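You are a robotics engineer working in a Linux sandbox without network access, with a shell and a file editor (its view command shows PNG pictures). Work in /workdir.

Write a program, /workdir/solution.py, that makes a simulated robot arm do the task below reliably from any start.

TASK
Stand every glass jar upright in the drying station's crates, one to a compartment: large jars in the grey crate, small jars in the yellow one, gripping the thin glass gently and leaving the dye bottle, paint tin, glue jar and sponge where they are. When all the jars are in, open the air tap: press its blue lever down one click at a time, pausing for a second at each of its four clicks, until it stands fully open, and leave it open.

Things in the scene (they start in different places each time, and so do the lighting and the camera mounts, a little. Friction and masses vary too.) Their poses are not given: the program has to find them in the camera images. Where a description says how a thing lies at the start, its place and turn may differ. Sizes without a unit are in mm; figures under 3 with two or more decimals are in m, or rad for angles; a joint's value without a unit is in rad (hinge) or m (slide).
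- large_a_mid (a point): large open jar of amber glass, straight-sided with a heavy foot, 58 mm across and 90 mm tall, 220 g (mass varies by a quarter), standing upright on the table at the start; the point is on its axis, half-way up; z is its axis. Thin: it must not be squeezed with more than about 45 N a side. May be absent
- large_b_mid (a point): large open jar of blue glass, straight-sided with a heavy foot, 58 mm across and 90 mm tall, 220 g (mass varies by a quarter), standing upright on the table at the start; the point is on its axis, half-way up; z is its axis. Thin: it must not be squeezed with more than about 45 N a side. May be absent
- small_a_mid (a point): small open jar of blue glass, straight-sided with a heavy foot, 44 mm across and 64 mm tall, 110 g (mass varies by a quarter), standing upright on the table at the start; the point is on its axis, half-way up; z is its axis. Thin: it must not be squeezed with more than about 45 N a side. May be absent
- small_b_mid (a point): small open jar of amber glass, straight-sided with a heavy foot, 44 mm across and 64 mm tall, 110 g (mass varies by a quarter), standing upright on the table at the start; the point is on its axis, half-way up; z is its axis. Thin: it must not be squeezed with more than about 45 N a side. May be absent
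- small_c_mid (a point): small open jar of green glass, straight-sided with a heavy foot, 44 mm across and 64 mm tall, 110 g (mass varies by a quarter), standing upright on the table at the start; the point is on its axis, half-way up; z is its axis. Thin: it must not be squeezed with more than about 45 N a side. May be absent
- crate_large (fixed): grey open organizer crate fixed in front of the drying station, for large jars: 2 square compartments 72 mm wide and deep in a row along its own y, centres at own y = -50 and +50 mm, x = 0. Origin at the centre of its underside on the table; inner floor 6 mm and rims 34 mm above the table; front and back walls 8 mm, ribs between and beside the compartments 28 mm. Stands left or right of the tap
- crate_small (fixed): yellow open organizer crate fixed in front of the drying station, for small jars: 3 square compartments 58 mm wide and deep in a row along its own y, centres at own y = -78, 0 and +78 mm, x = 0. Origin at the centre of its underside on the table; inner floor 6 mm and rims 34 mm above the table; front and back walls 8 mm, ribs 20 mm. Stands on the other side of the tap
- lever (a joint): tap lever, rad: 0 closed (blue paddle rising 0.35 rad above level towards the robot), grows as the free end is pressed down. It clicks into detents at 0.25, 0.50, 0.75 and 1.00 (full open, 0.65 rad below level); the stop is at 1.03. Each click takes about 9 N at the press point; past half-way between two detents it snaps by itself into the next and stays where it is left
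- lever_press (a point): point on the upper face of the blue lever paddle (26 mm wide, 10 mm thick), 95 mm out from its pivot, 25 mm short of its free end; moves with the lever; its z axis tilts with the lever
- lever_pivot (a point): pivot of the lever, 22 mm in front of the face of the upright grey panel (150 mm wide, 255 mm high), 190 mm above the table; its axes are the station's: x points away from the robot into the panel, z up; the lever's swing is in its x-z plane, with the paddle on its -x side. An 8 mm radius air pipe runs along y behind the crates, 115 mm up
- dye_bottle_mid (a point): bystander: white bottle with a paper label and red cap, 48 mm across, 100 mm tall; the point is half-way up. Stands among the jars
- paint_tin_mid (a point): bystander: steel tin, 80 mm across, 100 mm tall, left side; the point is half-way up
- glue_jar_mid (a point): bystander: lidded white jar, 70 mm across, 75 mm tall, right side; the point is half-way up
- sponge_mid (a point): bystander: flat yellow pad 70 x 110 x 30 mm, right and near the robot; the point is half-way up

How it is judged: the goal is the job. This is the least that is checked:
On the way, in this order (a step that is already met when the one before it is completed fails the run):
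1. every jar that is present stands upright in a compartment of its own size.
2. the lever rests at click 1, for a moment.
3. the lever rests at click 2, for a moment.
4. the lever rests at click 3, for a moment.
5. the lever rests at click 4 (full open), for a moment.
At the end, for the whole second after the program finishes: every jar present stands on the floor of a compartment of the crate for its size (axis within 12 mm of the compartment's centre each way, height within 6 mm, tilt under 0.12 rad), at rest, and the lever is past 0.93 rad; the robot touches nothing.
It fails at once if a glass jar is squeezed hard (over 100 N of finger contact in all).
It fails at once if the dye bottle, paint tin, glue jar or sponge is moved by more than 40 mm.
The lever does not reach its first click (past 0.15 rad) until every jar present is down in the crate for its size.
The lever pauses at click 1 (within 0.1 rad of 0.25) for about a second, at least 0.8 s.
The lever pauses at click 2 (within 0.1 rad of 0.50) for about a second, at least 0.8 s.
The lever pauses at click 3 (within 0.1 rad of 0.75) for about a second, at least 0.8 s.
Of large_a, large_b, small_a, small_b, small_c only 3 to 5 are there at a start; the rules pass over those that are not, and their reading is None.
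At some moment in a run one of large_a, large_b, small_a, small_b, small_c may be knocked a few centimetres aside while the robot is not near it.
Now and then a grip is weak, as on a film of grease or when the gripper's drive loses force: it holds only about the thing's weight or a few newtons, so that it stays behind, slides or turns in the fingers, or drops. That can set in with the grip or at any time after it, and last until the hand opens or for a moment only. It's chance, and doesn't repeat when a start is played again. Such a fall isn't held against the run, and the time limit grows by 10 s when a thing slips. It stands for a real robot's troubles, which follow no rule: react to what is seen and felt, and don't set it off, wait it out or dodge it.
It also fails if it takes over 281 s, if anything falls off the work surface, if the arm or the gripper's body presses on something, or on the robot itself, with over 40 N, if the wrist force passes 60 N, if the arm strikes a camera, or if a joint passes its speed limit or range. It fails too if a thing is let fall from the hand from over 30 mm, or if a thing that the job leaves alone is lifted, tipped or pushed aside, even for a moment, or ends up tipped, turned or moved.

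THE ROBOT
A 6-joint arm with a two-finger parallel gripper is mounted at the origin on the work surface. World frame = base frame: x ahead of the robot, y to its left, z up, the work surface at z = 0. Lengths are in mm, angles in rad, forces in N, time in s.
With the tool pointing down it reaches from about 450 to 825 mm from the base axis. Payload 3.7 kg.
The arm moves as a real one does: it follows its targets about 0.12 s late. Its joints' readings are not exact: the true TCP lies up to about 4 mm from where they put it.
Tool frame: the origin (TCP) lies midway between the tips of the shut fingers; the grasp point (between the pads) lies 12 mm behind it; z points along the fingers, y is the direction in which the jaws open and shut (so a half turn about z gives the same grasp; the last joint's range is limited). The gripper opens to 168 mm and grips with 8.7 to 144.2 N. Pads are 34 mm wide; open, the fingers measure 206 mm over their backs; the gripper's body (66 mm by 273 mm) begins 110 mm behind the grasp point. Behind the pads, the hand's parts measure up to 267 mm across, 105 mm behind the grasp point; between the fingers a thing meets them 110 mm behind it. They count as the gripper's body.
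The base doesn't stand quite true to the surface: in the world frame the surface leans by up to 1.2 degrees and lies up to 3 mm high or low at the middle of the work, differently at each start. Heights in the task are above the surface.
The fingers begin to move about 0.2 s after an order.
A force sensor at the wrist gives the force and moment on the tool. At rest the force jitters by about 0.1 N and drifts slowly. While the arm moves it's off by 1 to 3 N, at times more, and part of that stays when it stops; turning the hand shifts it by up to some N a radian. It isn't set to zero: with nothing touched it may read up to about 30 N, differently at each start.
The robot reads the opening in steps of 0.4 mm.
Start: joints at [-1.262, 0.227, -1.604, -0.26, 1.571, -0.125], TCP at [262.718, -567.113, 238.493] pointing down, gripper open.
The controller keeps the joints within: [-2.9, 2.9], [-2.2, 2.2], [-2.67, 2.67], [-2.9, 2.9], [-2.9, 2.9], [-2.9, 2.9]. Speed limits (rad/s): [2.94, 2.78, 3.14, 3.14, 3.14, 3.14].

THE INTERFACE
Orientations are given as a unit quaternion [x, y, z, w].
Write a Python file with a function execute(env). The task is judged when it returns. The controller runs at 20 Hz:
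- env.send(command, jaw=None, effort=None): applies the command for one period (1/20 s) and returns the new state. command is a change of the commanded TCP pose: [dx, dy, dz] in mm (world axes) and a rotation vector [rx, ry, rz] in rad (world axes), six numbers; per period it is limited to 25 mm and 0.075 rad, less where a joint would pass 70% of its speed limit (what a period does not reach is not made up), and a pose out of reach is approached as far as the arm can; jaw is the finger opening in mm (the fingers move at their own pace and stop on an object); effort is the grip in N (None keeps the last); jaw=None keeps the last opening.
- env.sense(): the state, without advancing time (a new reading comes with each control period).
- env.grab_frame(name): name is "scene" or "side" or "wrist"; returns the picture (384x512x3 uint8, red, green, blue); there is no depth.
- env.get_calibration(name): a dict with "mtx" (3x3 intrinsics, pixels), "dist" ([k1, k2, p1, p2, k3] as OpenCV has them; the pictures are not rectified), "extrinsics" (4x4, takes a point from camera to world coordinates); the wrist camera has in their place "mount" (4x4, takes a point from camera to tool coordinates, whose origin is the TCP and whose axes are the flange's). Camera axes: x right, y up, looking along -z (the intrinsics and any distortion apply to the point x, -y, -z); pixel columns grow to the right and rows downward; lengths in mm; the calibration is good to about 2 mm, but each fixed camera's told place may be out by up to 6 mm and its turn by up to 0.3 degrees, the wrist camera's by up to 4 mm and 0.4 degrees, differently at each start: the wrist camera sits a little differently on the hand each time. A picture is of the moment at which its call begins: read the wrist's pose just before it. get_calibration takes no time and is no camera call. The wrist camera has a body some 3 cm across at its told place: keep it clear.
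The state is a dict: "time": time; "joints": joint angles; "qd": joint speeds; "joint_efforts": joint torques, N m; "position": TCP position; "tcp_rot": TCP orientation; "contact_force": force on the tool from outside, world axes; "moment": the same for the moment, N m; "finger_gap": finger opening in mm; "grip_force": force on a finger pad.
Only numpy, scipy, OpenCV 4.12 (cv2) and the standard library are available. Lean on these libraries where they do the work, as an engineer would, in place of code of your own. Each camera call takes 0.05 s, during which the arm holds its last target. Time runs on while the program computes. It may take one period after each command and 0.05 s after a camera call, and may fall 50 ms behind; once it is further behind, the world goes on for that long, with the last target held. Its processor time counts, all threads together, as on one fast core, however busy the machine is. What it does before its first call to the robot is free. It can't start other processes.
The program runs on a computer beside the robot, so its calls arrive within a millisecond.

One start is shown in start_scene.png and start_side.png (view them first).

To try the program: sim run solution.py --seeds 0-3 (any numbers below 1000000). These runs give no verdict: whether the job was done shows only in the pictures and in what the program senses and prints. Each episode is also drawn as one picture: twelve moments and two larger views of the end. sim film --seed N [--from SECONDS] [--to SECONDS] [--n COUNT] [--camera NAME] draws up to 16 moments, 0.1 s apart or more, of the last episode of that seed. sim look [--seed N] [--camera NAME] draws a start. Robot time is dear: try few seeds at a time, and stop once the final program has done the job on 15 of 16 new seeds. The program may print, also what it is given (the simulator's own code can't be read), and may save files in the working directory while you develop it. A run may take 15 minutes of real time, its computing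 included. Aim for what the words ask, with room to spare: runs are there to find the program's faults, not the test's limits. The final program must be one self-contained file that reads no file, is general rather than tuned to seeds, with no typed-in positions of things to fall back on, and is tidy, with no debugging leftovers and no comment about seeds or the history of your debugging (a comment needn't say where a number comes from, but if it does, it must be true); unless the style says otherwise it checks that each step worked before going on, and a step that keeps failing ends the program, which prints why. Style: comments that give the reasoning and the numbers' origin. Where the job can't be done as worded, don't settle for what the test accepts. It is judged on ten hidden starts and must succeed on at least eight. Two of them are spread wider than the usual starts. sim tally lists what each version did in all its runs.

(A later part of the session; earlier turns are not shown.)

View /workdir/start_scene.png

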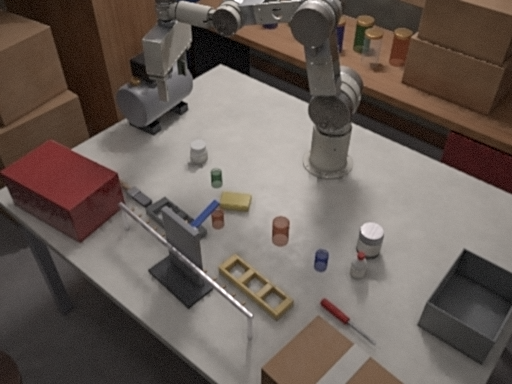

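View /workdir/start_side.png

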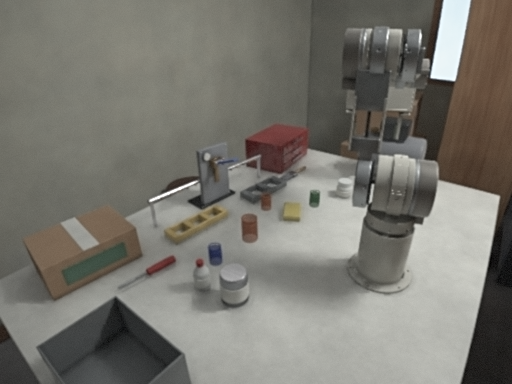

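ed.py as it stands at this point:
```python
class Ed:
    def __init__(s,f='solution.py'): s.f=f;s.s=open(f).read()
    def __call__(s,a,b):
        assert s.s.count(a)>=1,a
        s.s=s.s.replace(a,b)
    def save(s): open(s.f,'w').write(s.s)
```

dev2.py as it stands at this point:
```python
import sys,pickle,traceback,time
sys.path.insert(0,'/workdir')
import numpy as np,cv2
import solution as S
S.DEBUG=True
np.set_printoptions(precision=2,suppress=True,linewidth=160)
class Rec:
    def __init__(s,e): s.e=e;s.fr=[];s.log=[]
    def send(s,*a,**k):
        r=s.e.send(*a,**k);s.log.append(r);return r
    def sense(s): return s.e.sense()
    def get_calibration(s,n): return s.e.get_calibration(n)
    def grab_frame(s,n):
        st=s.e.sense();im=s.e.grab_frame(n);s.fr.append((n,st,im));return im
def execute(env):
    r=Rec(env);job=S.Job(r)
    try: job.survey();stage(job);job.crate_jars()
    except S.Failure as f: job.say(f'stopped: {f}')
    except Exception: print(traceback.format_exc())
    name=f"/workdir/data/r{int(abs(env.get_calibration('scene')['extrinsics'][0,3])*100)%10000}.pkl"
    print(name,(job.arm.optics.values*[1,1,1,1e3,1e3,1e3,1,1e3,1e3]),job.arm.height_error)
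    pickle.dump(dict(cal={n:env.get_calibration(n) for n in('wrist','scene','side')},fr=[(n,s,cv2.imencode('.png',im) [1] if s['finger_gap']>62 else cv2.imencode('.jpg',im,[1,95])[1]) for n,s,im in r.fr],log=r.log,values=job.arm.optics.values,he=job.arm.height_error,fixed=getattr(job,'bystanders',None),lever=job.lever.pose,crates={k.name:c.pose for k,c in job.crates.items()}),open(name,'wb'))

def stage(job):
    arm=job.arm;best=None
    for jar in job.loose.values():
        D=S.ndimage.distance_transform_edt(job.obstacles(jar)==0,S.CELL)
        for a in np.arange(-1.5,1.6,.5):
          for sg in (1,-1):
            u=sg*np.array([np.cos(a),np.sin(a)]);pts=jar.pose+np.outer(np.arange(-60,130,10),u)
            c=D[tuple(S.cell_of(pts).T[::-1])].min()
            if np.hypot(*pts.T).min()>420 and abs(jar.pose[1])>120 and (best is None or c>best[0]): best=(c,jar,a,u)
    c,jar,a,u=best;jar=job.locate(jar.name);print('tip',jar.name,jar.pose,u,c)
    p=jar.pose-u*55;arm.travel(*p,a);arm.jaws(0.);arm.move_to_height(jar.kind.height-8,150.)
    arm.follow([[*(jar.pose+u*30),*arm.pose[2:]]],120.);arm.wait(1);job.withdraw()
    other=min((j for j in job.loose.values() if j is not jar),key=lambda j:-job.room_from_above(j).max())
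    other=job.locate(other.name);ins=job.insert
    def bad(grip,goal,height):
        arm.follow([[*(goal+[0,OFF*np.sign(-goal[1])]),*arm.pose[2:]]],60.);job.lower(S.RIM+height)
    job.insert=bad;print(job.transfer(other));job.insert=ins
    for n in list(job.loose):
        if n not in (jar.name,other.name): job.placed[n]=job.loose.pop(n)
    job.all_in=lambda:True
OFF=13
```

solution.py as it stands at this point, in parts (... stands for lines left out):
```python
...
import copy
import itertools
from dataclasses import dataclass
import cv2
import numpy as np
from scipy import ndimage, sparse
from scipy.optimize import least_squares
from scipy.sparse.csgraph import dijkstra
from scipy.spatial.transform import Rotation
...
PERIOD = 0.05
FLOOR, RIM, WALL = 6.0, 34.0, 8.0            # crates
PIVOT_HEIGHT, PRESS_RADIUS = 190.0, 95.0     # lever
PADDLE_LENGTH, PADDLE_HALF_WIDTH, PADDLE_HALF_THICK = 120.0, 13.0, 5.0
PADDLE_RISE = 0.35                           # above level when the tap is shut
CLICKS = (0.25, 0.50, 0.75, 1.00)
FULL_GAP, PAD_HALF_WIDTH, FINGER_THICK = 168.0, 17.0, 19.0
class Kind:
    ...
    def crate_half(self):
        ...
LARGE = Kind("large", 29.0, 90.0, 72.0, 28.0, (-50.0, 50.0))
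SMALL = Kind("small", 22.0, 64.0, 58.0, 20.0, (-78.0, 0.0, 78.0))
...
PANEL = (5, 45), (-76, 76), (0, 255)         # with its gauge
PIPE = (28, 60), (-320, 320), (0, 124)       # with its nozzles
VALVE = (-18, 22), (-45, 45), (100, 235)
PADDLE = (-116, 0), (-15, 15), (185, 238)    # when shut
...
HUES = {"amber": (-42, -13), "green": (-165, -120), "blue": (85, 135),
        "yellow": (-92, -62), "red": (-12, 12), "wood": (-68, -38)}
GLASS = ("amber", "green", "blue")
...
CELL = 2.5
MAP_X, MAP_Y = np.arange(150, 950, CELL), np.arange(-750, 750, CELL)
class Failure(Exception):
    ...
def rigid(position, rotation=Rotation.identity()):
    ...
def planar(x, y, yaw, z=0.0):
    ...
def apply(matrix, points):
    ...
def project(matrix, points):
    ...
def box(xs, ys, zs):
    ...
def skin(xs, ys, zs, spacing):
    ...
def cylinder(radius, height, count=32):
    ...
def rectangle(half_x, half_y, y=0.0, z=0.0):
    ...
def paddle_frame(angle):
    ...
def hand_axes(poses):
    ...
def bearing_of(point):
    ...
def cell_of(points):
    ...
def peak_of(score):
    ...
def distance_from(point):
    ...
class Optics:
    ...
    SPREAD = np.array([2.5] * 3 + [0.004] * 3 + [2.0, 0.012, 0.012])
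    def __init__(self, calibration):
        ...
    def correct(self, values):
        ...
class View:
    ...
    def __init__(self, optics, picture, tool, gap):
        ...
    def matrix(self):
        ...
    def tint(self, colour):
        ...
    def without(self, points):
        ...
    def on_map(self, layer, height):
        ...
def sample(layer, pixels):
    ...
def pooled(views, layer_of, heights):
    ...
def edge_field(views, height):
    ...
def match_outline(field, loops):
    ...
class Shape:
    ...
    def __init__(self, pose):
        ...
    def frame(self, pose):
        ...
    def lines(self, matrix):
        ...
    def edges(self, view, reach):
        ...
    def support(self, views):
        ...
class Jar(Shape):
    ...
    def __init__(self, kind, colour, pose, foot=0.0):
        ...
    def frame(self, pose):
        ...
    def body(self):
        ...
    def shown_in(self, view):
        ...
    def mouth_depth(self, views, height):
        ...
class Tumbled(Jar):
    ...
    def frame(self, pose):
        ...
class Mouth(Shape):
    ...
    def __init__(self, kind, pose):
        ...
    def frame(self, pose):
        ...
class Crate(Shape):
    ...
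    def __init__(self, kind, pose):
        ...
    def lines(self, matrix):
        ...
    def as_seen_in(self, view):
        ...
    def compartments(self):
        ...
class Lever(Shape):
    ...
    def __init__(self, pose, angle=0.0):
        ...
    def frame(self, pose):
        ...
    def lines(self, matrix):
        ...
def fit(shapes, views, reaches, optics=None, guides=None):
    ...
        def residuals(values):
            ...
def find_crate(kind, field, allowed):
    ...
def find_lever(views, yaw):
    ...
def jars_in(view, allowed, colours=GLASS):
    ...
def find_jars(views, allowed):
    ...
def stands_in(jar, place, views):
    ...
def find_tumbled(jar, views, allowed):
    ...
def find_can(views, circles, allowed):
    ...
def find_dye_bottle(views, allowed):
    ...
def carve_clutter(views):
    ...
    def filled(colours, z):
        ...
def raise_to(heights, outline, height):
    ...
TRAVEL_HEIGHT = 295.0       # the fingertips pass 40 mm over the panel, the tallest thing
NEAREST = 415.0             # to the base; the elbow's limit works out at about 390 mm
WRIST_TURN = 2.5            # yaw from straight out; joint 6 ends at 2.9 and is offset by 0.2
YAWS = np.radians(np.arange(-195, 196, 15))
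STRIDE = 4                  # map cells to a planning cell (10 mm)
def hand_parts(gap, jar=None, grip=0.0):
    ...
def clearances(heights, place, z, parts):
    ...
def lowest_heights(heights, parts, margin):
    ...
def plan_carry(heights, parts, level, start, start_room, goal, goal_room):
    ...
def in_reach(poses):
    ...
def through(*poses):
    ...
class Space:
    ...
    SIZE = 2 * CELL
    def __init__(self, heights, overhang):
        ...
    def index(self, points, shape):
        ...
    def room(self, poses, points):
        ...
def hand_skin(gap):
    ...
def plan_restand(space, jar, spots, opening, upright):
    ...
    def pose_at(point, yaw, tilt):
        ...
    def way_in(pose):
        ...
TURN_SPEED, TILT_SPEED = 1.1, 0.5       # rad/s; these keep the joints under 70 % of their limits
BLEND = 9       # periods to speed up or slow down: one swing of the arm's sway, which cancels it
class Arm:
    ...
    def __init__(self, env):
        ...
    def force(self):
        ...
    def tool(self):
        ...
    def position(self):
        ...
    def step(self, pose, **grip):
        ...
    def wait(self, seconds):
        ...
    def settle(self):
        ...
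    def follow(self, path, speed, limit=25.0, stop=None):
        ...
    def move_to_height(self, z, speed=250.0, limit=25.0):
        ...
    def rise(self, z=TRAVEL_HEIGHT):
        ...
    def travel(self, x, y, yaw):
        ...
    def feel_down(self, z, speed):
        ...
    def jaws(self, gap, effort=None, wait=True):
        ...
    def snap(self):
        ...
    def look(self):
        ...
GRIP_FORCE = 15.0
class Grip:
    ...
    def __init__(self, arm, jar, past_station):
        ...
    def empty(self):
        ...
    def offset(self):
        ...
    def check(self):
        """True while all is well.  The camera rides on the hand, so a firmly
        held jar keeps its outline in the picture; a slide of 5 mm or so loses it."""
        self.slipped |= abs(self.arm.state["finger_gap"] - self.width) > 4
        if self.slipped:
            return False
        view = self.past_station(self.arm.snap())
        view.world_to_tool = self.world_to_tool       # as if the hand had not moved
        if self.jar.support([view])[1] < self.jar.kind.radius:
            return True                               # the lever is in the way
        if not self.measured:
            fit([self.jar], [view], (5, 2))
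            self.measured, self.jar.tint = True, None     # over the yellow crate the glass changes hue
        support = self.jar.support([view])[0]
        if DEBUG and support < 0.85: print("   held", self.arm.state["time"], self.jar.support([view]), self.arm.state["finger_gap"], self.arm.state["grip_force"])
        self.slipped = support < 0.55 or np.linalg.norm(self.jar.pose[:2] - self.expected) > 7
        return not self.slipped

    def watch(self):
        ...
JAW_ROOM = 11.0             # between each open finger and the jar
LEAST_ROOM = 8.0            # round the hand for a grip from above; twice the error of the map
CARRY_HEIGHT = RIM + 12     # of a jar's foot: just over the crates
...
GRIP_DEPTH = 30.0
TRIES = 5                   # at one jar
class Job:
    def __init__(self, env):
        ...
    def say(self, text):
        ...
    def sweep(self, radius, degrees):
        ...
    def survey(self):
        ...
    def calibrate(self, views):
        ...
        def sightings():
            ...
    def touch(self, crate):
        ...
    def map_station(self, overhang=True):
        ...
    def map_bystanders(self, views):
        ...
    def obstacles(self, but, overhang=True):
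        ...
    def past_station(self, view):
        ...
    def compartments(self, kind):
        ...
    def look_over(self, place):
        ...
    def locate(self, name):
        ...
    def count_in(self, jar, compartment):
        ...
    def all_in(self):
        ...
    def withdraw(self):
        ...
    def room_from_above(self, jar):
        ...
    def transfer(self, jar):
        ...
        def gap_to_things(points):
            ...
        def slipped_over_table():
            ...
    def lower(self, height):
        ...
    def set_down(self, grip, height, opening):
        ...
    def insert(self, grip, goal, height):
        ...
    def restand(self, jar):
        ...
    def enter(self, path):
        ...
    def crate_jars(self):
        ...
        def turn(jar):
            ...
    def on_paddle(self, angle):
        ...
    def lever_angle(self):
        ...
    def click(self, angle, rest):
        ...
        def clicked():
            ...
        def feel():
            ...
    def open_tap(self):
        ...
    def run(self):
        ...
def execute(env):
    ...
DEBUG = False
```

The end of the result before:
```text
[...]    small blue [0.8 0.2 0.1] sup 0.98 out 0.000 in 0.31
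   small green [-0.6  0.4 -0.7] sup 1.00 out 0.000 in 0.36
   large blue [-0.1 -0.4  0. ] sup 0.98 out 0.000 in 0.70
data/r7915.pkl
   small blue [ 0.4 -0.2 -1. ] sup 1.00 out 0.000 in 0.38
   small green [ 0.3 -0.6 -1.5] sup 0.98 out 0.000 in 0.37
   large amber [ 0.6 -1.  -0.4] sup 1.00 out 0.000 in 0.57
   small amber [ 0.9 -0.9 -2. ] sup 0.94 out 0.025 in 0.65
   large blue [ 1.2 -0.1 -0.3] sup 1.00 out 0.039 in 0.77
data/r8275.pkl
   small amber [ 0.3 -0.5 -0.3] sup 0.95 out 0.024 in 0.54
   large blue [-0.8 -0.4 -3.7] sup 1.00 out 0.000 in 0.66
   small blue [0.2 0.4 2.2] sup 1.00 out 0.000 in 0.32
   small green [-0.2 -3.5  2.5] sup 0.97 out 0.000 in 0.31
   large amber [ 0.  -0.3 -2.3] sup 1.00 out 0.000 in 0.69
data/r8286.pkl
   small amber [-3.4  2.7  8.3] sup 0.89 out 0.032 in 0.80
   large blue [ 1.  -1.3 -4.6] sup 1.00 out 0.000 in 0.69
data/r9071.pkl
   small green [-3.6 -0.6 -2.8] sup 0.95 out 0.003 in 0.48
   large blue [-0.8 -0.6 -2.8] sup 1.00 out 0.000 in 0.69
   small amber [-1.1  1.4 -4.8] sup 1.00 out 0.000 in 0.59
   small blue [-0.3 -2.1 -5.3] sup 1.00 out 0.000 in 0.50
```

```bash
cd /workdir; python3 - <<'E'
from ed import *
r=Ed()
s=r.s;a=s.index("def stands_in");b=s.index("def find_tumbled")
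r(s[a:b],'''def stands_in(jar, place, views):
    """Is this jar seen upright on the floor of the compartment at this place?

    Its rim must lie over the compartment at the right height.  A jar wedged
    aslant can pass for that, but only through an upright one does the camera
    see in at the mouth and out at the untinted foot.
    """
    kind = jar.kind
    expected = np.array([*place, FLOOR + kind.height])
    mouths = [Mouth(kind, expected + [dx, dy, 0]) for dx in (-4, 0, 4) for dy in (-4, 0, 4)]
    views = [view for view in views if mouths[4].support([view])[1] > 20]
    if len(views) < 2:
        return False
    mouth = max(mouths, key=lambda mouth: mouth.support(views)[0])
    fit([mouth], views, (2, 1.5))
    standing = Jar(kind, jar.colour, mouth.pose[:2], FLOOR)
    bore = apply(standing.frame(standing.pose), cylinder(kind.radius - 7, kind.height))
    window = []
    for view in views:
        foot, top = (cv2.fillConvexPoly(np.zeros_like(view.clear), np.int32(np.rint(ring)), 1)
                     for ring in np.split(project(view.matrix, bore), 2))
        window.extend(view.tint(jar.colour)[foot * top * view.clear > 0])
    error = np.abs(mouth.pose - expected)
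    if DEBUG: print("   mouth", mouth.pose - expected, np.round([mouth.support(views)[0], standing.colour_depth(views, kind.height), len(window), np.mean(window or [9])], 2))
    # It has 7 mm of play each way; on top of the crate it would be 28 mm too high.
    return (error[:2].max() < 11 and error[2] < 12 and mouth.support(views)[0] > 0.7
            and standing.colour_depth(views, kind.height) > 0.05 and len(window) > 20 and np.mean(window) < 0.3)


''')
r("mouth_depth","colour_depth")
r('''        return sum(sample(view.saturation * view.tint(self.colour) * view.clear,
                          project(view.matrix, ring)[None]).mean() for view in views)''','''        return np.mean([sample(view.saturation * view.tint(self.colour) * view.clear,
                               project(view.matrix, ring)[None]) for view in views])''')
r("        if not stands_in(jar, goal, views):","        if not stands_in(jar, goal, [self.past_station(view) for view in views]):")
r.save()
r=Ed('t13.py')
s=r.s;a=s.index("            e,s,ou,i=");r(s[a:],'''            print(k.name,col,end='');stands_in(Jar(k,col,p),p,[j.past_station(b),j.past_station(c)]) or print('   REJECTED')
            if k is SMALL and f in('data/r6830.pkl','data/r8286.pkl'): t=find_tumbled(Jar(k,col,p),[b,c,V[-1]],distance_from(p)<250);O.append(draw(b,[t] if t else [])[:,200:800])
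mont(O,3)
''');r("import glob","import glob,solution\nsolution.DEBUG=True;O=[];np.set_printoptions(precision=2)");r.save()
E
OMP_NUM_THREADS=1 python3 t13.py
```

View /workdir/m.png

```text
data/r1.pkl
small amber   mouth [-1.64 -1.58 -6.45] [  0.95   0.13 289.     0.  ]
large blue   mouth [ 0.33 -0.23  0.71] [  1.     0.4  679.     0.01]
small blue   mouth [-0.01  0.15  1.58] [  1.     0.18 298.     0.  ]
large amber   mouth [-0.21 -1.17 -1.95] [  1.     0.28 654.     0.  ]
small green   mouth [-3.29 -0.84 -2.16] [  0.94   0.18 308.     0.12]
data/r1545.pkl
large amber   mouth [-0.6  -0.32 -2.9 ] [  0.98   0.19 642.     0.03]
small green   mouth [-0.16 -1.45 -3.16] [  1.     0.11 299.     0.  ]
small blue   mouth [-0.23 -1.68 -4.45] [  1.     0.14 297.     0.  ]
large blue   mouth [-0.41 -1.08 -2.9 ] [  1.     0.35 655.     0.  ]
data/r6830.pkl
small blue   mouth [ 4.86 -4.06  0.73] [  0.88   0.38 338.     1.  ]
   REJECTED
   tumbled [588.23 280.73  27.85  -0.49   0.11] (np.float64(0.7777777777777778), np.int64(162)) 0.38015828 0.4373995
small green   mouth [-0.29  0.33  1.58] [  1.     0.25 303.     0.03]
   tumbled [591.7  204.53  37.68  -0.08   0.01] (np.float64(0.9567901234567902), np.int64(162)) 0.18318872 0.34870985
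data/r7333.pkl
small amber   mouth [-0.13 -1.23 -0.91] [  0.98   0.19 299.     0.  ]
large amber   mouth [ 0.34  0.28 -0.07] [  1.     0.27 676.     0.  ]
small blue   mouth [0.78 0.19 0.09] [  0.98   0.13 306.     0.  ]
small green   mouth [-0.56  0.42 -0.71] [  1.     0.09 298.     0.  ]
large blue   mouth [-0.08 -0.45  0.03] [  0.98   0.38 661.     0.  ]
data/r7915.pkl
small blue   mouth [ 0.39 -0.23 -1.  ] [  1.     0.18 278.     0.  ]
small green   mouth [ 0.28 -0.61 -1.46] [  0.98   0.14 286.     0.  ]
large amber   mouth [ 0.57 -1.02 -0.41] [  1.     0.26 638.     0.  ]
small amber   mouth [ 0.9  -0.88 -2.02] [  0.94   0.27 283.     0.01]
large blue   mouth [ 1.16 -0.06 -0.35] [  1.     0.41 634.     0.03]
data/r8275.pkl
small amber   mouth [ 0.26 -0.49 -0.35] [  0.95   0.18 295.     0.22]
large blue   mouth [-0.77 -0.39 -3.71] [  1.     0.27 629.     0.  ]
small blue   mouth [0.18 0.35 2.23] [  1.     0.15 289.     0.01]
small green   mouth [-0.23 -3.52  2.46] [  0.97   0.16 300.     0.16]
large amber   mouth [ 0.04 -0.26 -2.32] [  1.     0.29 633.     0.  ]
data/r8286.pkl
small amber   mouth [-3.45  2.71  8.33] [  0.89   0.46 254.     1.  ]
   REJECTED
   tumbled [ 558.28 -267.66   55.98   -0.6     0.01] (np.float64(0.7962962962962963), np.int64(108)) 0.32645082 0.255083
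large blue   mouth [ 0.96 -1.32 -4.62] [  1.     0.38 688.     0.  ]
data/r9071.pkl
small green   mouth [-3.61 -0.63 -2.79] [  0.95   0.15 292.     0.11]
large blue   mouth [-0.77 -0.58 -2.82] [  1.     0.42 607.     0.  ]
small amber   mouth [-1.11  1.44 -4.83] [  1.     0.19 267.     0.02]
small blue   mouth [-0.28 -2.15 -5.3 ] [  1.     0.19 277.     0.  ]
```

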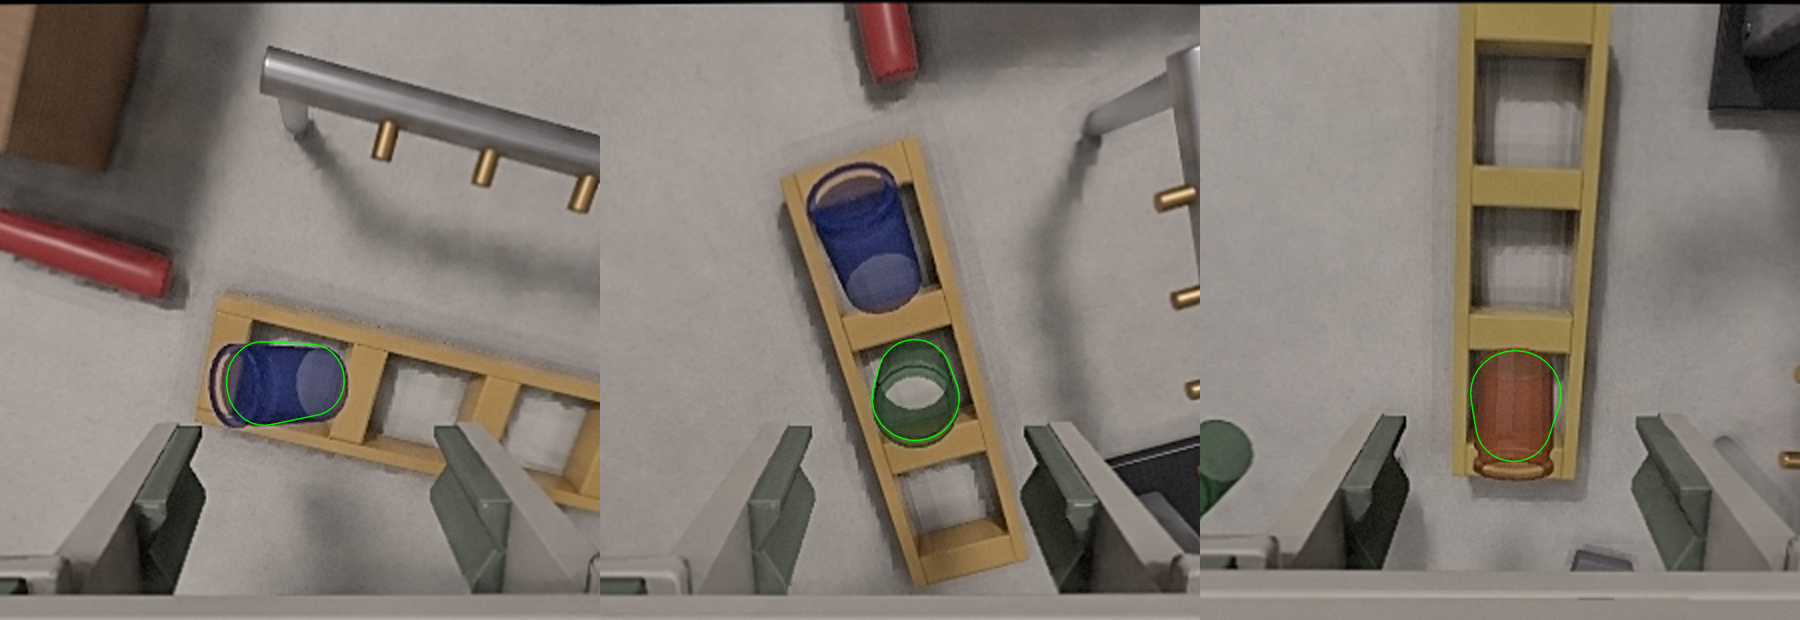

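```bash
cd /workdir; python3 - <<'E'
from ed import *
r=Ed()
r("np.mean(window) < 0.3","np.mean(window) < 0.5")
r('''    views = sorted(views, key=lambda view: -trials[0].support([view])[1])[:4]
    for trial in trials:
        fit([trial], views, (10, 5, 2))
    best = max(trials, key=lambda trial: trial.support(views)[0])
    if DEBUG: print("   tumbled", best.pose, best.support(views), best.colour_depth(views, 2), best.colour_depth(views, kind.height - 2))
    if best.support(views)[0] < 0.5:
''','''    views = sorted(views, key=lambda view: -trials[0].support([view])[1])[:4]
    # Over the yellow crate only the thick lip keeps its hue, but a jar's outline is convex.
    hulls = [view.with_hull(jar.colour, cylinder(0.7 * kind.height, 80) + [*place, 0]) for view in views]
    for trial in trials:
        fit([trial], hulls, (10, 5, 2))
    best = max(trials, key=lambda trial: trial.support(hulls)[0])
    if DEBUG: print("   tumbled", best.pose, best.support(hulls), best.colour_depth(views, 2), best.colour_depth(views, kind.height - 2))
    if best.support(hulls)[0] < 0.5:
''')
r('''    if lean > 0.9 and best''','''    if lean > 1.2 and best''')
r('''    def on_map(self''','''    def with_hull(self, colour, region):
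        """This view, with a colour spread over the convex hull of its patches within a region."""
        patches = (self.tint(colour) > 0.5) & (self.clear > self.without(region).clear)
        labels, _ = ndimage.label(patches, np.ones((3, 3)))
        pixels = np.argwhere(patches & (np.bincount(labels.ravel())[labels] > 12))[:, ::-1]
        hull = np.zeros_like(self.clear)
        if len(pixels):
            cv2.fillConvexPoly(hull, cv2.convexHull(np.int32(pixels)), 1)
        view = copy.copy(self)
        view.tints = {colour: cv2.GaussianBlur(hull, (0, 0), 0.7)}
        return view

    def on_map(self''')
r('''    hold = 0.67 * kind.height
''','''    # A jar leaning in a compartment is taken near its mouth, to keep the fingers off the crate.
    hold = (0.85 if 0.08 < lean < 1.2 else 0.67) * kind.height
''')
r.save()
r=Ed('t13.py');r("for f in sorted(glob.glob('data/r*.pkl')):","for f in ('data/r6830.pkl','data/r8286.pkl'):");r("O.append(draw(b,[t] if t else [])[:,200:800])","""O.append(draw(b,[t] if t else [])[:,200:800]);j.crates=C;j.placed={};j.loose={};j.bystanders=d['fixed']
            try: print(j.restand(t) if k is SMALL else 0)
            except StopIteration: pass""");r("j=Job.__new__(Job);","j=Job.__new__(Job);j.arm=A();");r("def feats","class A:\n    def jaws(s,*a,**k): raise StopIteration\ndef feats");r.save()
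E
OMP_NUM_THREADS=1 python3 t13.py
```

View /workdir/m.png

```text
data/r6830.pkl
small blue   mouth [ 4.86 -4.06  0.73] [  0.88   0.38 338.     1.  ]
   REJECTED
   tumbled [589.08 279.56  30.19  -0.44   0.12] (np.float64(0.7777777777777778), np.int64(162)) 0.37683353 0.41336012
   restand [589.08 279.56  30.19  -0.44   0.12] [591.69 289.07  44.31  -1.84   0.  ] [591.69 289.07  99.01  -1.84   0.  ] [509.34 281.9   49.01  -2.34  -0.46]
small green   mouth [-0.29  0.33  1.58] [  1.     0.25 303.     0.03]
   tumbled [592.05 206.54  45.89  -0.09   0.01] (np.float64(0.9382716049382716), np.int64(162)) 0.17723663 0.327567
   restand [592.05 206.54  45.89  -0.09   0.01] [592.35 208.53  62.2   -1.72   0.  ] [592.35 208.53 112.2   -1.72   0.  ] [510.08 208.03  48.42  -1.72  -0.09]
data/r8286.pkl
small amber   mouth [-3.45  2.71  8.33] [  0.89   0.46 254.     1.  ]
   REJECTED
   tumbled [ 558.67 -272.72   46.86    1.61   -0.03] (np.float64(0.6944444444444444), np.int64(108)) 0.15214457 0.055368554
   restand [ 558.67 -272.72   46.86   -1.53    0.03] [ 558.82 -264.85   42.1    -1.59    0.52] [ 558.82 -264.85   92.1    -1.59    0.52] [ 559.32 -387.34   39.68   -2.59   -1.01]
large blue   mouth [ 0.96 -1.32 -4.62] [  1.     0.38 688.     0.  ]
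0
```

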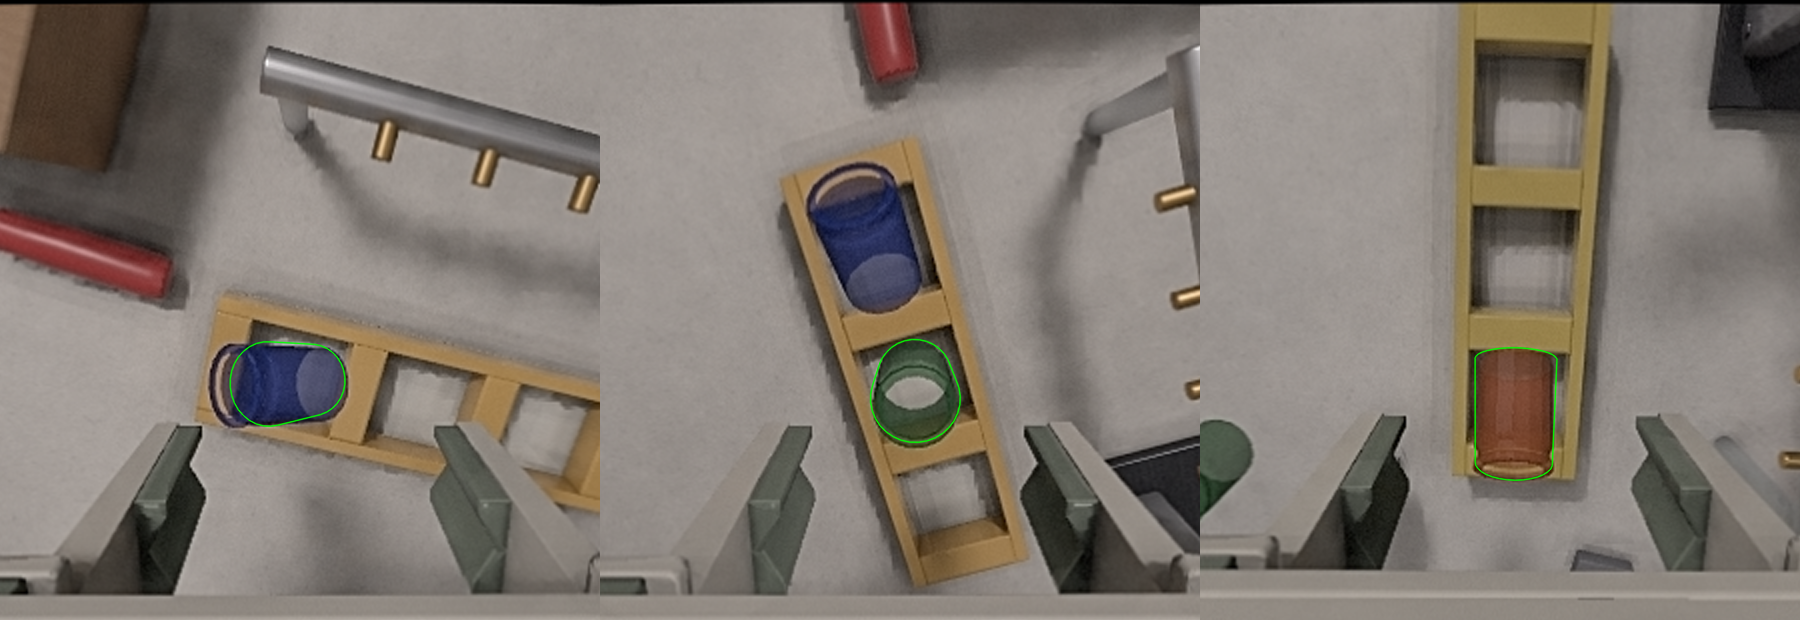

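```bash
cd /workdir; python3 - <<'E'
from ed import *
r=Ed()
s=r.s;a=s.index("    def with_hull");b=s.index("    def on_map(self");r(s[a:b],'''    def with_glass_over(self, crate, colour):
        """This view, counting as glass of a colour whatever discolours the yellow crate's top."""
        face = np.zeros((384, 512), np.uint8)
        cv2.fillPoly(face, [np.int32(np.rint(project(self.matrix @ crate.frame(crate.pose), loop)))
                            for loop in crate.loops], 1)
        covered = np.uint8(cv2.erode(face, np.ones((3, 3))) & ((self.tint("yellow") < 0.5) | (self.saturation < 0.25)))
        glass = cv2.morphologyEx(np.maximum(self.tint(colour), covered), cv2.MORPH_CLOSE, np.ones((5, 5)))
        view = copy.copy(self)
        view.tints = {colour: cv2.GaussianBlur(glass, (0, 0), 0.6)}
        return view

''')
s=r.s;a=s.index("    # Over the yellow crate only the thick");b=s.index("    for trial in trials:");r(s[a:b],'''    hulls = [view.with_glass_over(yellow_crate, jar.colour) for view in views]
''')
r("hulls","glass")
r("def find_tumbled(jar, views, allowed):","def find_tumbled(jar, views, allowed, yellow_crate):")
r("    starts += [(kind.height / 2 + 15, 0.6, turn) for turn in turns[::2]]\n","    starts += [(kind.height / 2 + 10, 0.8, turn) for turn in turns]\n")
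r("if other.colour == jar.colour and other is not jar:","if other is not jar:")
r('''                found = find_tumbled(jar, views, (self.bystanders <= 40) & (anywhere | (distance_from(place) < 250)))
''','''                allowed = (self.bystanders <= 40) & (anywhere | (distance_from(place) < 250))
                found = find_tumbled(jar, views, allowed, self.crates[SMALL])
''')
r.save()
r=Ed('t13.py');r("distance_from(p)<250)","distance_from(p)<250,C[SMALL])");r.save()
E
OMP_NUM_THREADS=1 python3 t13.py
```

View /workdir/m.png

```text
data/r6830.pkl
small blue   mouth [ 4.86 -4.06  0.73] [  0.88   0.38 338.     1.  ]
   REJECTED
   tumbled [590.44 289.57  50.26  -1.02  -0.06] (np.float64(0.6518987341772152), np.int64(158)) 0.20089884 0.11897013
   restand [590.44 289.57  50.26  -1.02  -0.06] [589.38 307.88  55.97  -1.51   0.13] [589.38 307.88 105.97  -1.51   0.13] [512.23 354.66  50.64  -1.51  -0.89]
small green   mouth [-0.29  0.33  1.58] [  1.     0.25 303.     0.03]
   tumbled [591.76 205.16  42.85  -0.08   0.01] (np.float64(0.9506172839506173), np.int64(162)) 0.19344532 0.32415587
   restand [591.76 205.16  42.85  -0.08   0.01] [591.89 205.98  47.7   -2.09   0.  ] [591.89 205.98  97.7   -2.09   0.  ] [510.   205.    36.88  -0.09   0.  ]
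data/r8286.pkl
small amber   mouth [-3.45  2.71  8.33] [  0.89   0.46 254.     1.  ]
   REJECTED
   tumbled [ 558.1  -275.64   46.36   -1.22    0.04] (np.float64(0.8888888888888888), np.int64(108)) 0.1392952 0.27010927
   restand [ 558.1  -275.64   46.36   -1.22    0.04] [ 558.34 -267.71   44.54   -1.6     0.39] [ 558.34 -267.71   94.54   -1.6     0.39] [ 547.24 -358.69   38.83   -2.1    -0.83]
large blue   mouth [ 0.96 -1.32 -4.62] [  1.     0.38 688.     0.  ]
0
```

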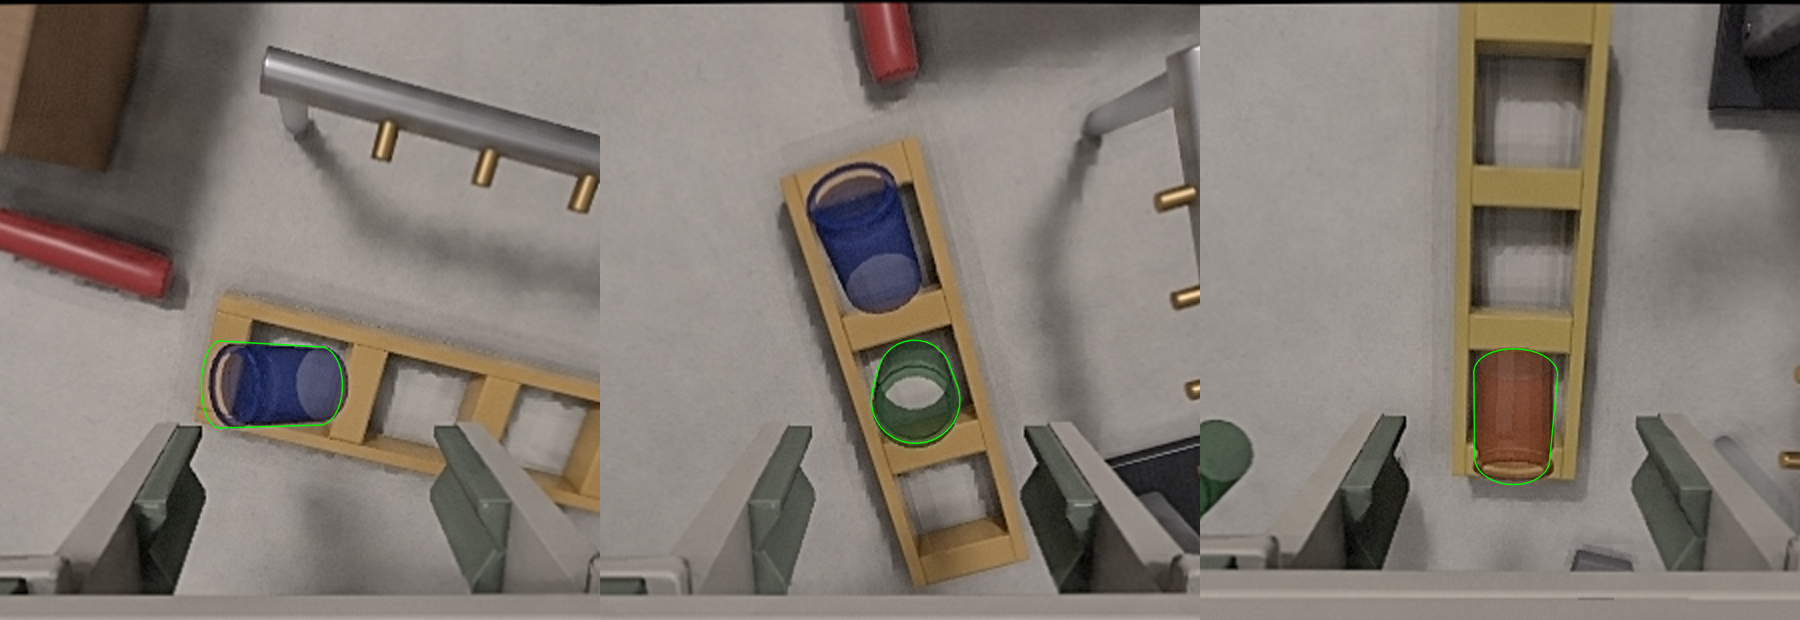

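```bash
cd /workdir; python3 - <<'E'
from ed import *
r=Ed()
r('''        self.slipped = support < 0.55 or np.linalg.norm(self.jar.pose[:2] - self.expected) > 7
''','''        # A tumbled jar's pose is known less well, and it shifts as the jaws close.
        least, play = (0.3, 15) if isinstance(self.jar, Tumbled) else (0.55, 7)
        self.slipped = support < least or np.linalg.norm(self.jar.pose[:2] - self.expected) > play
''')
r.save()
r=Ed('dev2.py')
s=r.s;a=s.index("    p=jar.pose-u*55");b=s.index("    other=min(")
r(s[a:b],'''    b=S.bearing_of(jar.pose);yaw=b+1.57*np.sign(-jar.pose[1])*-1;k=jar.kind;op=2*k.radius+22
    arm.travel(*jar.pose,yaw);arm.jaws(op);P=lambda z,t,y=yaw:[[*jar.pose,z,y,t]]
    arm.follow(P(295,.7),100.);arm.follow(P(k.height*.6,.7),120.);arm.jaws(0.);arm.follow(P(140,.7),100.);arm.follow(P(140,.7-1.57,yaw+TW),100.)
    arm.move_to_height(k.radius+12,80.);arm.feel_down(k.radius-8,10.);arm.jaws(op+20);job.withdraw()
''');r("OFF=13","OFF=13;TW=0.0");r.save()
E
sed 's/TW=0.0/TW=-0.0/' dev2.py > /dev/null; sim run dev2.py --seeds 3,5
```

```text
seed 3: ran (230.47 s, 17.07 s of it while the program computed)
  peaks (forces smoothed over 0.04 s; joint_speed as a share of its limit): {'wrist_N': 19.89, 'joint_speed': 0.39}
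  printed:
       calibration 6 [0.79 0.82 1.33 1.94]
       calibration 8 [0.32 0.35 0.61 0.66]
      41.3 s  found: small green jar, large amber jar, large blue jar, small blue jar
      45.7 s  the small green jar is 71 mm from where it was
    tip small green jar [ 426.89 -250.63] [-0.07  1.  ] 62.54998001598402
       plan small blue jar [422.39 286.14] [0.26 0.26] 34.468997955322266 46.0
       lowered 1.7882186611691253
       mouth [ 3.21 -0.59 -5.27] [  0.89   0.4  336.     1.  ]
    the small blue jar is not seen standing in its compartment
       tumbled [ 430.12 -245.37   22.2    -1.25    0.77] (np.float64(1.0), np.int64(216)) 0.21797732 0.35893846
       restand [ 430.12 -245.37   22.2    -1.25    0.77] [ 433.56 -239.77   19.13   -2.12    0.79] [ 433.56 -239.77   50.21   -2.12    0.79] [ 431.97 -241.8    38.21   -2.12   -0.68]
       lowered 1.2195947042580713
     110.7 s  moved the small green jar to free table
       plan small green jar [ 429.8  -244.78] [0. 0.] 35.0 74.0
       lowered 75.44248017376097
     131.7 s  the small green jar slipped or met something on the way
       mouth [ 3.82 -4.12 -1.49] [  0.87   0.31 337.     1.  ]
       mouth [ 0.    0.07 -1.64] [  0.83   0.   282.     0.  ]
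       mouth [0.78 4.75 0.2 ] [  0.65   0.   186.     0.  ]
       tumbled [594.84 289.02  50.98  -1.11  -0.03] (np.float64(0.864), np.int64(125)) 0.052562013 0.07192694
     138.4 s  there is no room to grip the small blue jar
       mouth [4.57 4.05 1.02] [  0.83   0.34 325.     0.99]
       mouth [-0.14  3.88  0.28] [  0.9   0.  267.    0. ]
       mouth [ 3.93  4.51 -1.43] [  0.66   0.   171.     0.  ]
       tumbled [594.83 289.49  51.81  -1.17  -0.03] (np.float64(0.8016528925619835), np.int64(121)) 0.052405015 0.055969134
     146.2 s  there is no room to grip the small blue jar
       mouth [0.63 0.3  1.08] [  0.84   0.   343.     0.  ]
       mouth [0.25 3.59 1.05] [  0.86   0.44 313.     1.  ]
       mouth [-0.41  4.33 -1.95] [  0.73   0.   202.     0.  ]
       tumbled [586.61 201.42  41.91   0.04  -0.99] (np.float64(0.8638743455497382), np.int64(191)) 0.22157377 0.16855048
     154.0 s  there is no room to grip the small green jar
       mouth [4.87 4.03 0.99] [  0.85   0.   354.     0.  ]
       mouth [ 0.52 -3.87  0.99] [  0.81   0.4  336.     1.  ]
       mouth [3.6  4.23 1.15] [  0.84   0.   314.     0.  ]
       tumbled [586.19 201.14  39.43   0.04  -0.94] (np.float64(0.8657407407407407), np.int64(216)) 0.2769255 0.23199186
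     160.3 s  there is no room to grip the small green jar
       mouth [ 4.39 -0.25 -0.66] [  0.81   0.32 322.     1.  ]
       mouth [-3.47  3.96  0.98] [  0.83   0.   249.     0.  ]
       mouth [ 4.11  4.87 -0.87] [  0.69   0.   170.     0.  ]
       tumbled [594.55 289.08  46.45  -1.03  -0.01] (np.float64(0.6666666666666666), np.int64(216)) 0.24300425 0.13909203
       restand [594.55 289.08  46.45  -1.03  -0.01] [594.37 306.67  52.28  -1.56   0.26] [594.37 306.67 102.28  -1.56   0.26] [532.46 374.15  50.06  -1.56  -0.76]
       lowered 7.029989669995423
     184.8 s  moved the small blue jar to free table
       plan small blue jar [532.17 373.02] [2.36 1.57] 22.99224853515625 46.0
       offset 0.41366251390462594
       lowered 1.235650739714572
       mouth [ 4.13 -0.04  0.39] [  0.98   0.18 307.     0.12]
     205.8 s  the small blue jar stands in its crate
       mouth [-0.38 -3.78 -0.39] [  0.81   0.39 326.     1.  ]
       mouth [4.49 3.91 2.42] [  0.85   0.   318.     0.  ]
       tumbled [586.69 201.46  40.58   0.01  -0.92] (np.float64(0.8518518518518519), np.int64(216)) 0.2790066 0.25726968
       restand [586.69 201.46  40.58   0.01  -0.92] [571.88 201.26  48.96   0.01   0.52] [571.88 201.26  98.96   0.01   0.52] [507.69 202.47  48.86   0.01  -0.4 ]
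       lowered 2.119981101281269
     228.6 s  moved the small green jar to free table
     228.6 s  stopped: the small green jar is not in its crate after 5 tries
    /workdir/data/r6830.pkl [ -0.02  -0.47   1.21   3.09   1.91   7.04   0.84   5.36 -11.17] -2.8873620921570478
seed 5: ran (220.26 s, 12.41 s of it while the program computed)
  peaks (forces smoothed over 0.04 s; joint_speed as a share of its limit): {'wrist_N': 36.2, 'joint_speed': 0.4}
  printed:
       calibration 8 [0.18 0.23 0.23 0.41]
       calibration 12 [0.51 0.56 0.56 4.13]
      41.0 s  found: large blue jar, small amber jar, small green jar
    tip large blue jar [429.64 444.95] [-0.07  1.  ] 109.82941318244399
      64.8 s  the small green jar is 40 mm from where it was
       plan small amber jar [ 390.43 -163.75] [1.57 1.57] 70.91473388671875 46.0
       lowered 1.4185978219480972
       mouth [-3.78  1.68  5.76] [  0.91   0.45 258.     1.  ]
    the small amber jar is not seen standing in its compartment
       mouth [-2.41  1.53 -2.82] [ 0.38  0.   98.    0.  ]
       tumbled [431.51 449.26  29.49   1.06   1.1 ] (np.float64(1.0), np.int64(248)) 0.34365672 0.43538156
       restand [431.51 449.26  29.49   1.06   1.1 ] [439.87 441.18  25.39  -0.77  -0.65] [439.87 441.18  68.45  -0.77  -0.65] [431.76 454.54  56.45   1.73   0.87]
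       lowered 0.56947620183211
     109.2 s  moved the large blue jar to free table
       plan large blue jar [433.14 449.37] [2.62 2.62] 68.48449707031249 46.0
       offset 0.33197067455665774
       lowered 1.6585372227906987
       mouth [ 0.58 -1.2  -2.73] [  1.     0.23 679.     0.04]
     127.9 s  the large blue jar stands in its crate
       mouth [ 3.46 -0.01  2.4 ] [  0.77   0.34 332.     1.  ]
       mouth [ 4.32 -0.85  2.64] [  0.79   0.   304.     0.  ]
       mouth [3.89 3.08 1.93] [  0.81   0.   200.     0.  ]
       tumbled [ 559.86 -275.09   42.37    0.63    0.06] (np.float64(0.8194444444444444), np.int64(216)) 0.36757934 0.21588333
       restand [ 559.86 -275.09   42.37    0.63    0.06] [ 560.91 -286.68   54.68   -1.48   -0.26] [ 560.91 -286.68  169.68   -1.48   -0.26] [ 477.69 -254.65   48.8    -1.48    0.37]
       lowered 3.2975190079437766
     153.8 s  moved the small amber jar to free table
       restand [ 479.16 -246.97] [ 479.71 -246.41   36.93   -2.36   -0.13] [ 479.71 -246.41   48.93   -2.36   -0.13] [ 478.05 -246.95   36.93   -2.36   -0.13]
       lowered 1.0942354632141615
     168.8 s  moved the small amber jar to free table
       restand [ 477.24 -247.4 ] [ 477.8  -246.85   36.93   -2.36   -0.13] [ 477.8  -246.85   48.93   -2.36   -0.13] [ 478.05 -246.95   36.93   -2.36   -0.13]
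       lowered 1.0397081279376295
     185.7 s  moved the small amber jar to free table
       restand [ 477.22 -247.45] [ 477.77 -246.89   36.93   -2.36   -0.13] [ 477.77 -246.89   48.93   -2.36   -0.13] [ 478.05 -246.95   36.93   -2.36   -0.13]
       lowered 1.064633862889167
     202.4 s  moved the small amber jar to free table
       restand [ 477.34 -247.37] [ 477.89 -246.81   36.93   -2.36   -0.13] [ 477.89 -246.81   48.93   -2.36   -0.13] [ 455.55 -231.95   36.93   -2.36   -0.13]
       lowered 1.032666284560463
     218.5 s  moved the small amber jar to free table
     218.6 s  stopped: the small amber jar is not in its crate after 5 tries
    /workdir/data/r8286.pkl [-0.58  2.31 -1.05  0.78 -0.56  3.49 -1.09 17.42  4.16] -2.8759555303771513
seed 3 drawn, picture: /workdir/pics/film_22_3.png
seed 5 drawn, picture: /workdir/pics/film_22_5.png
2 run
```

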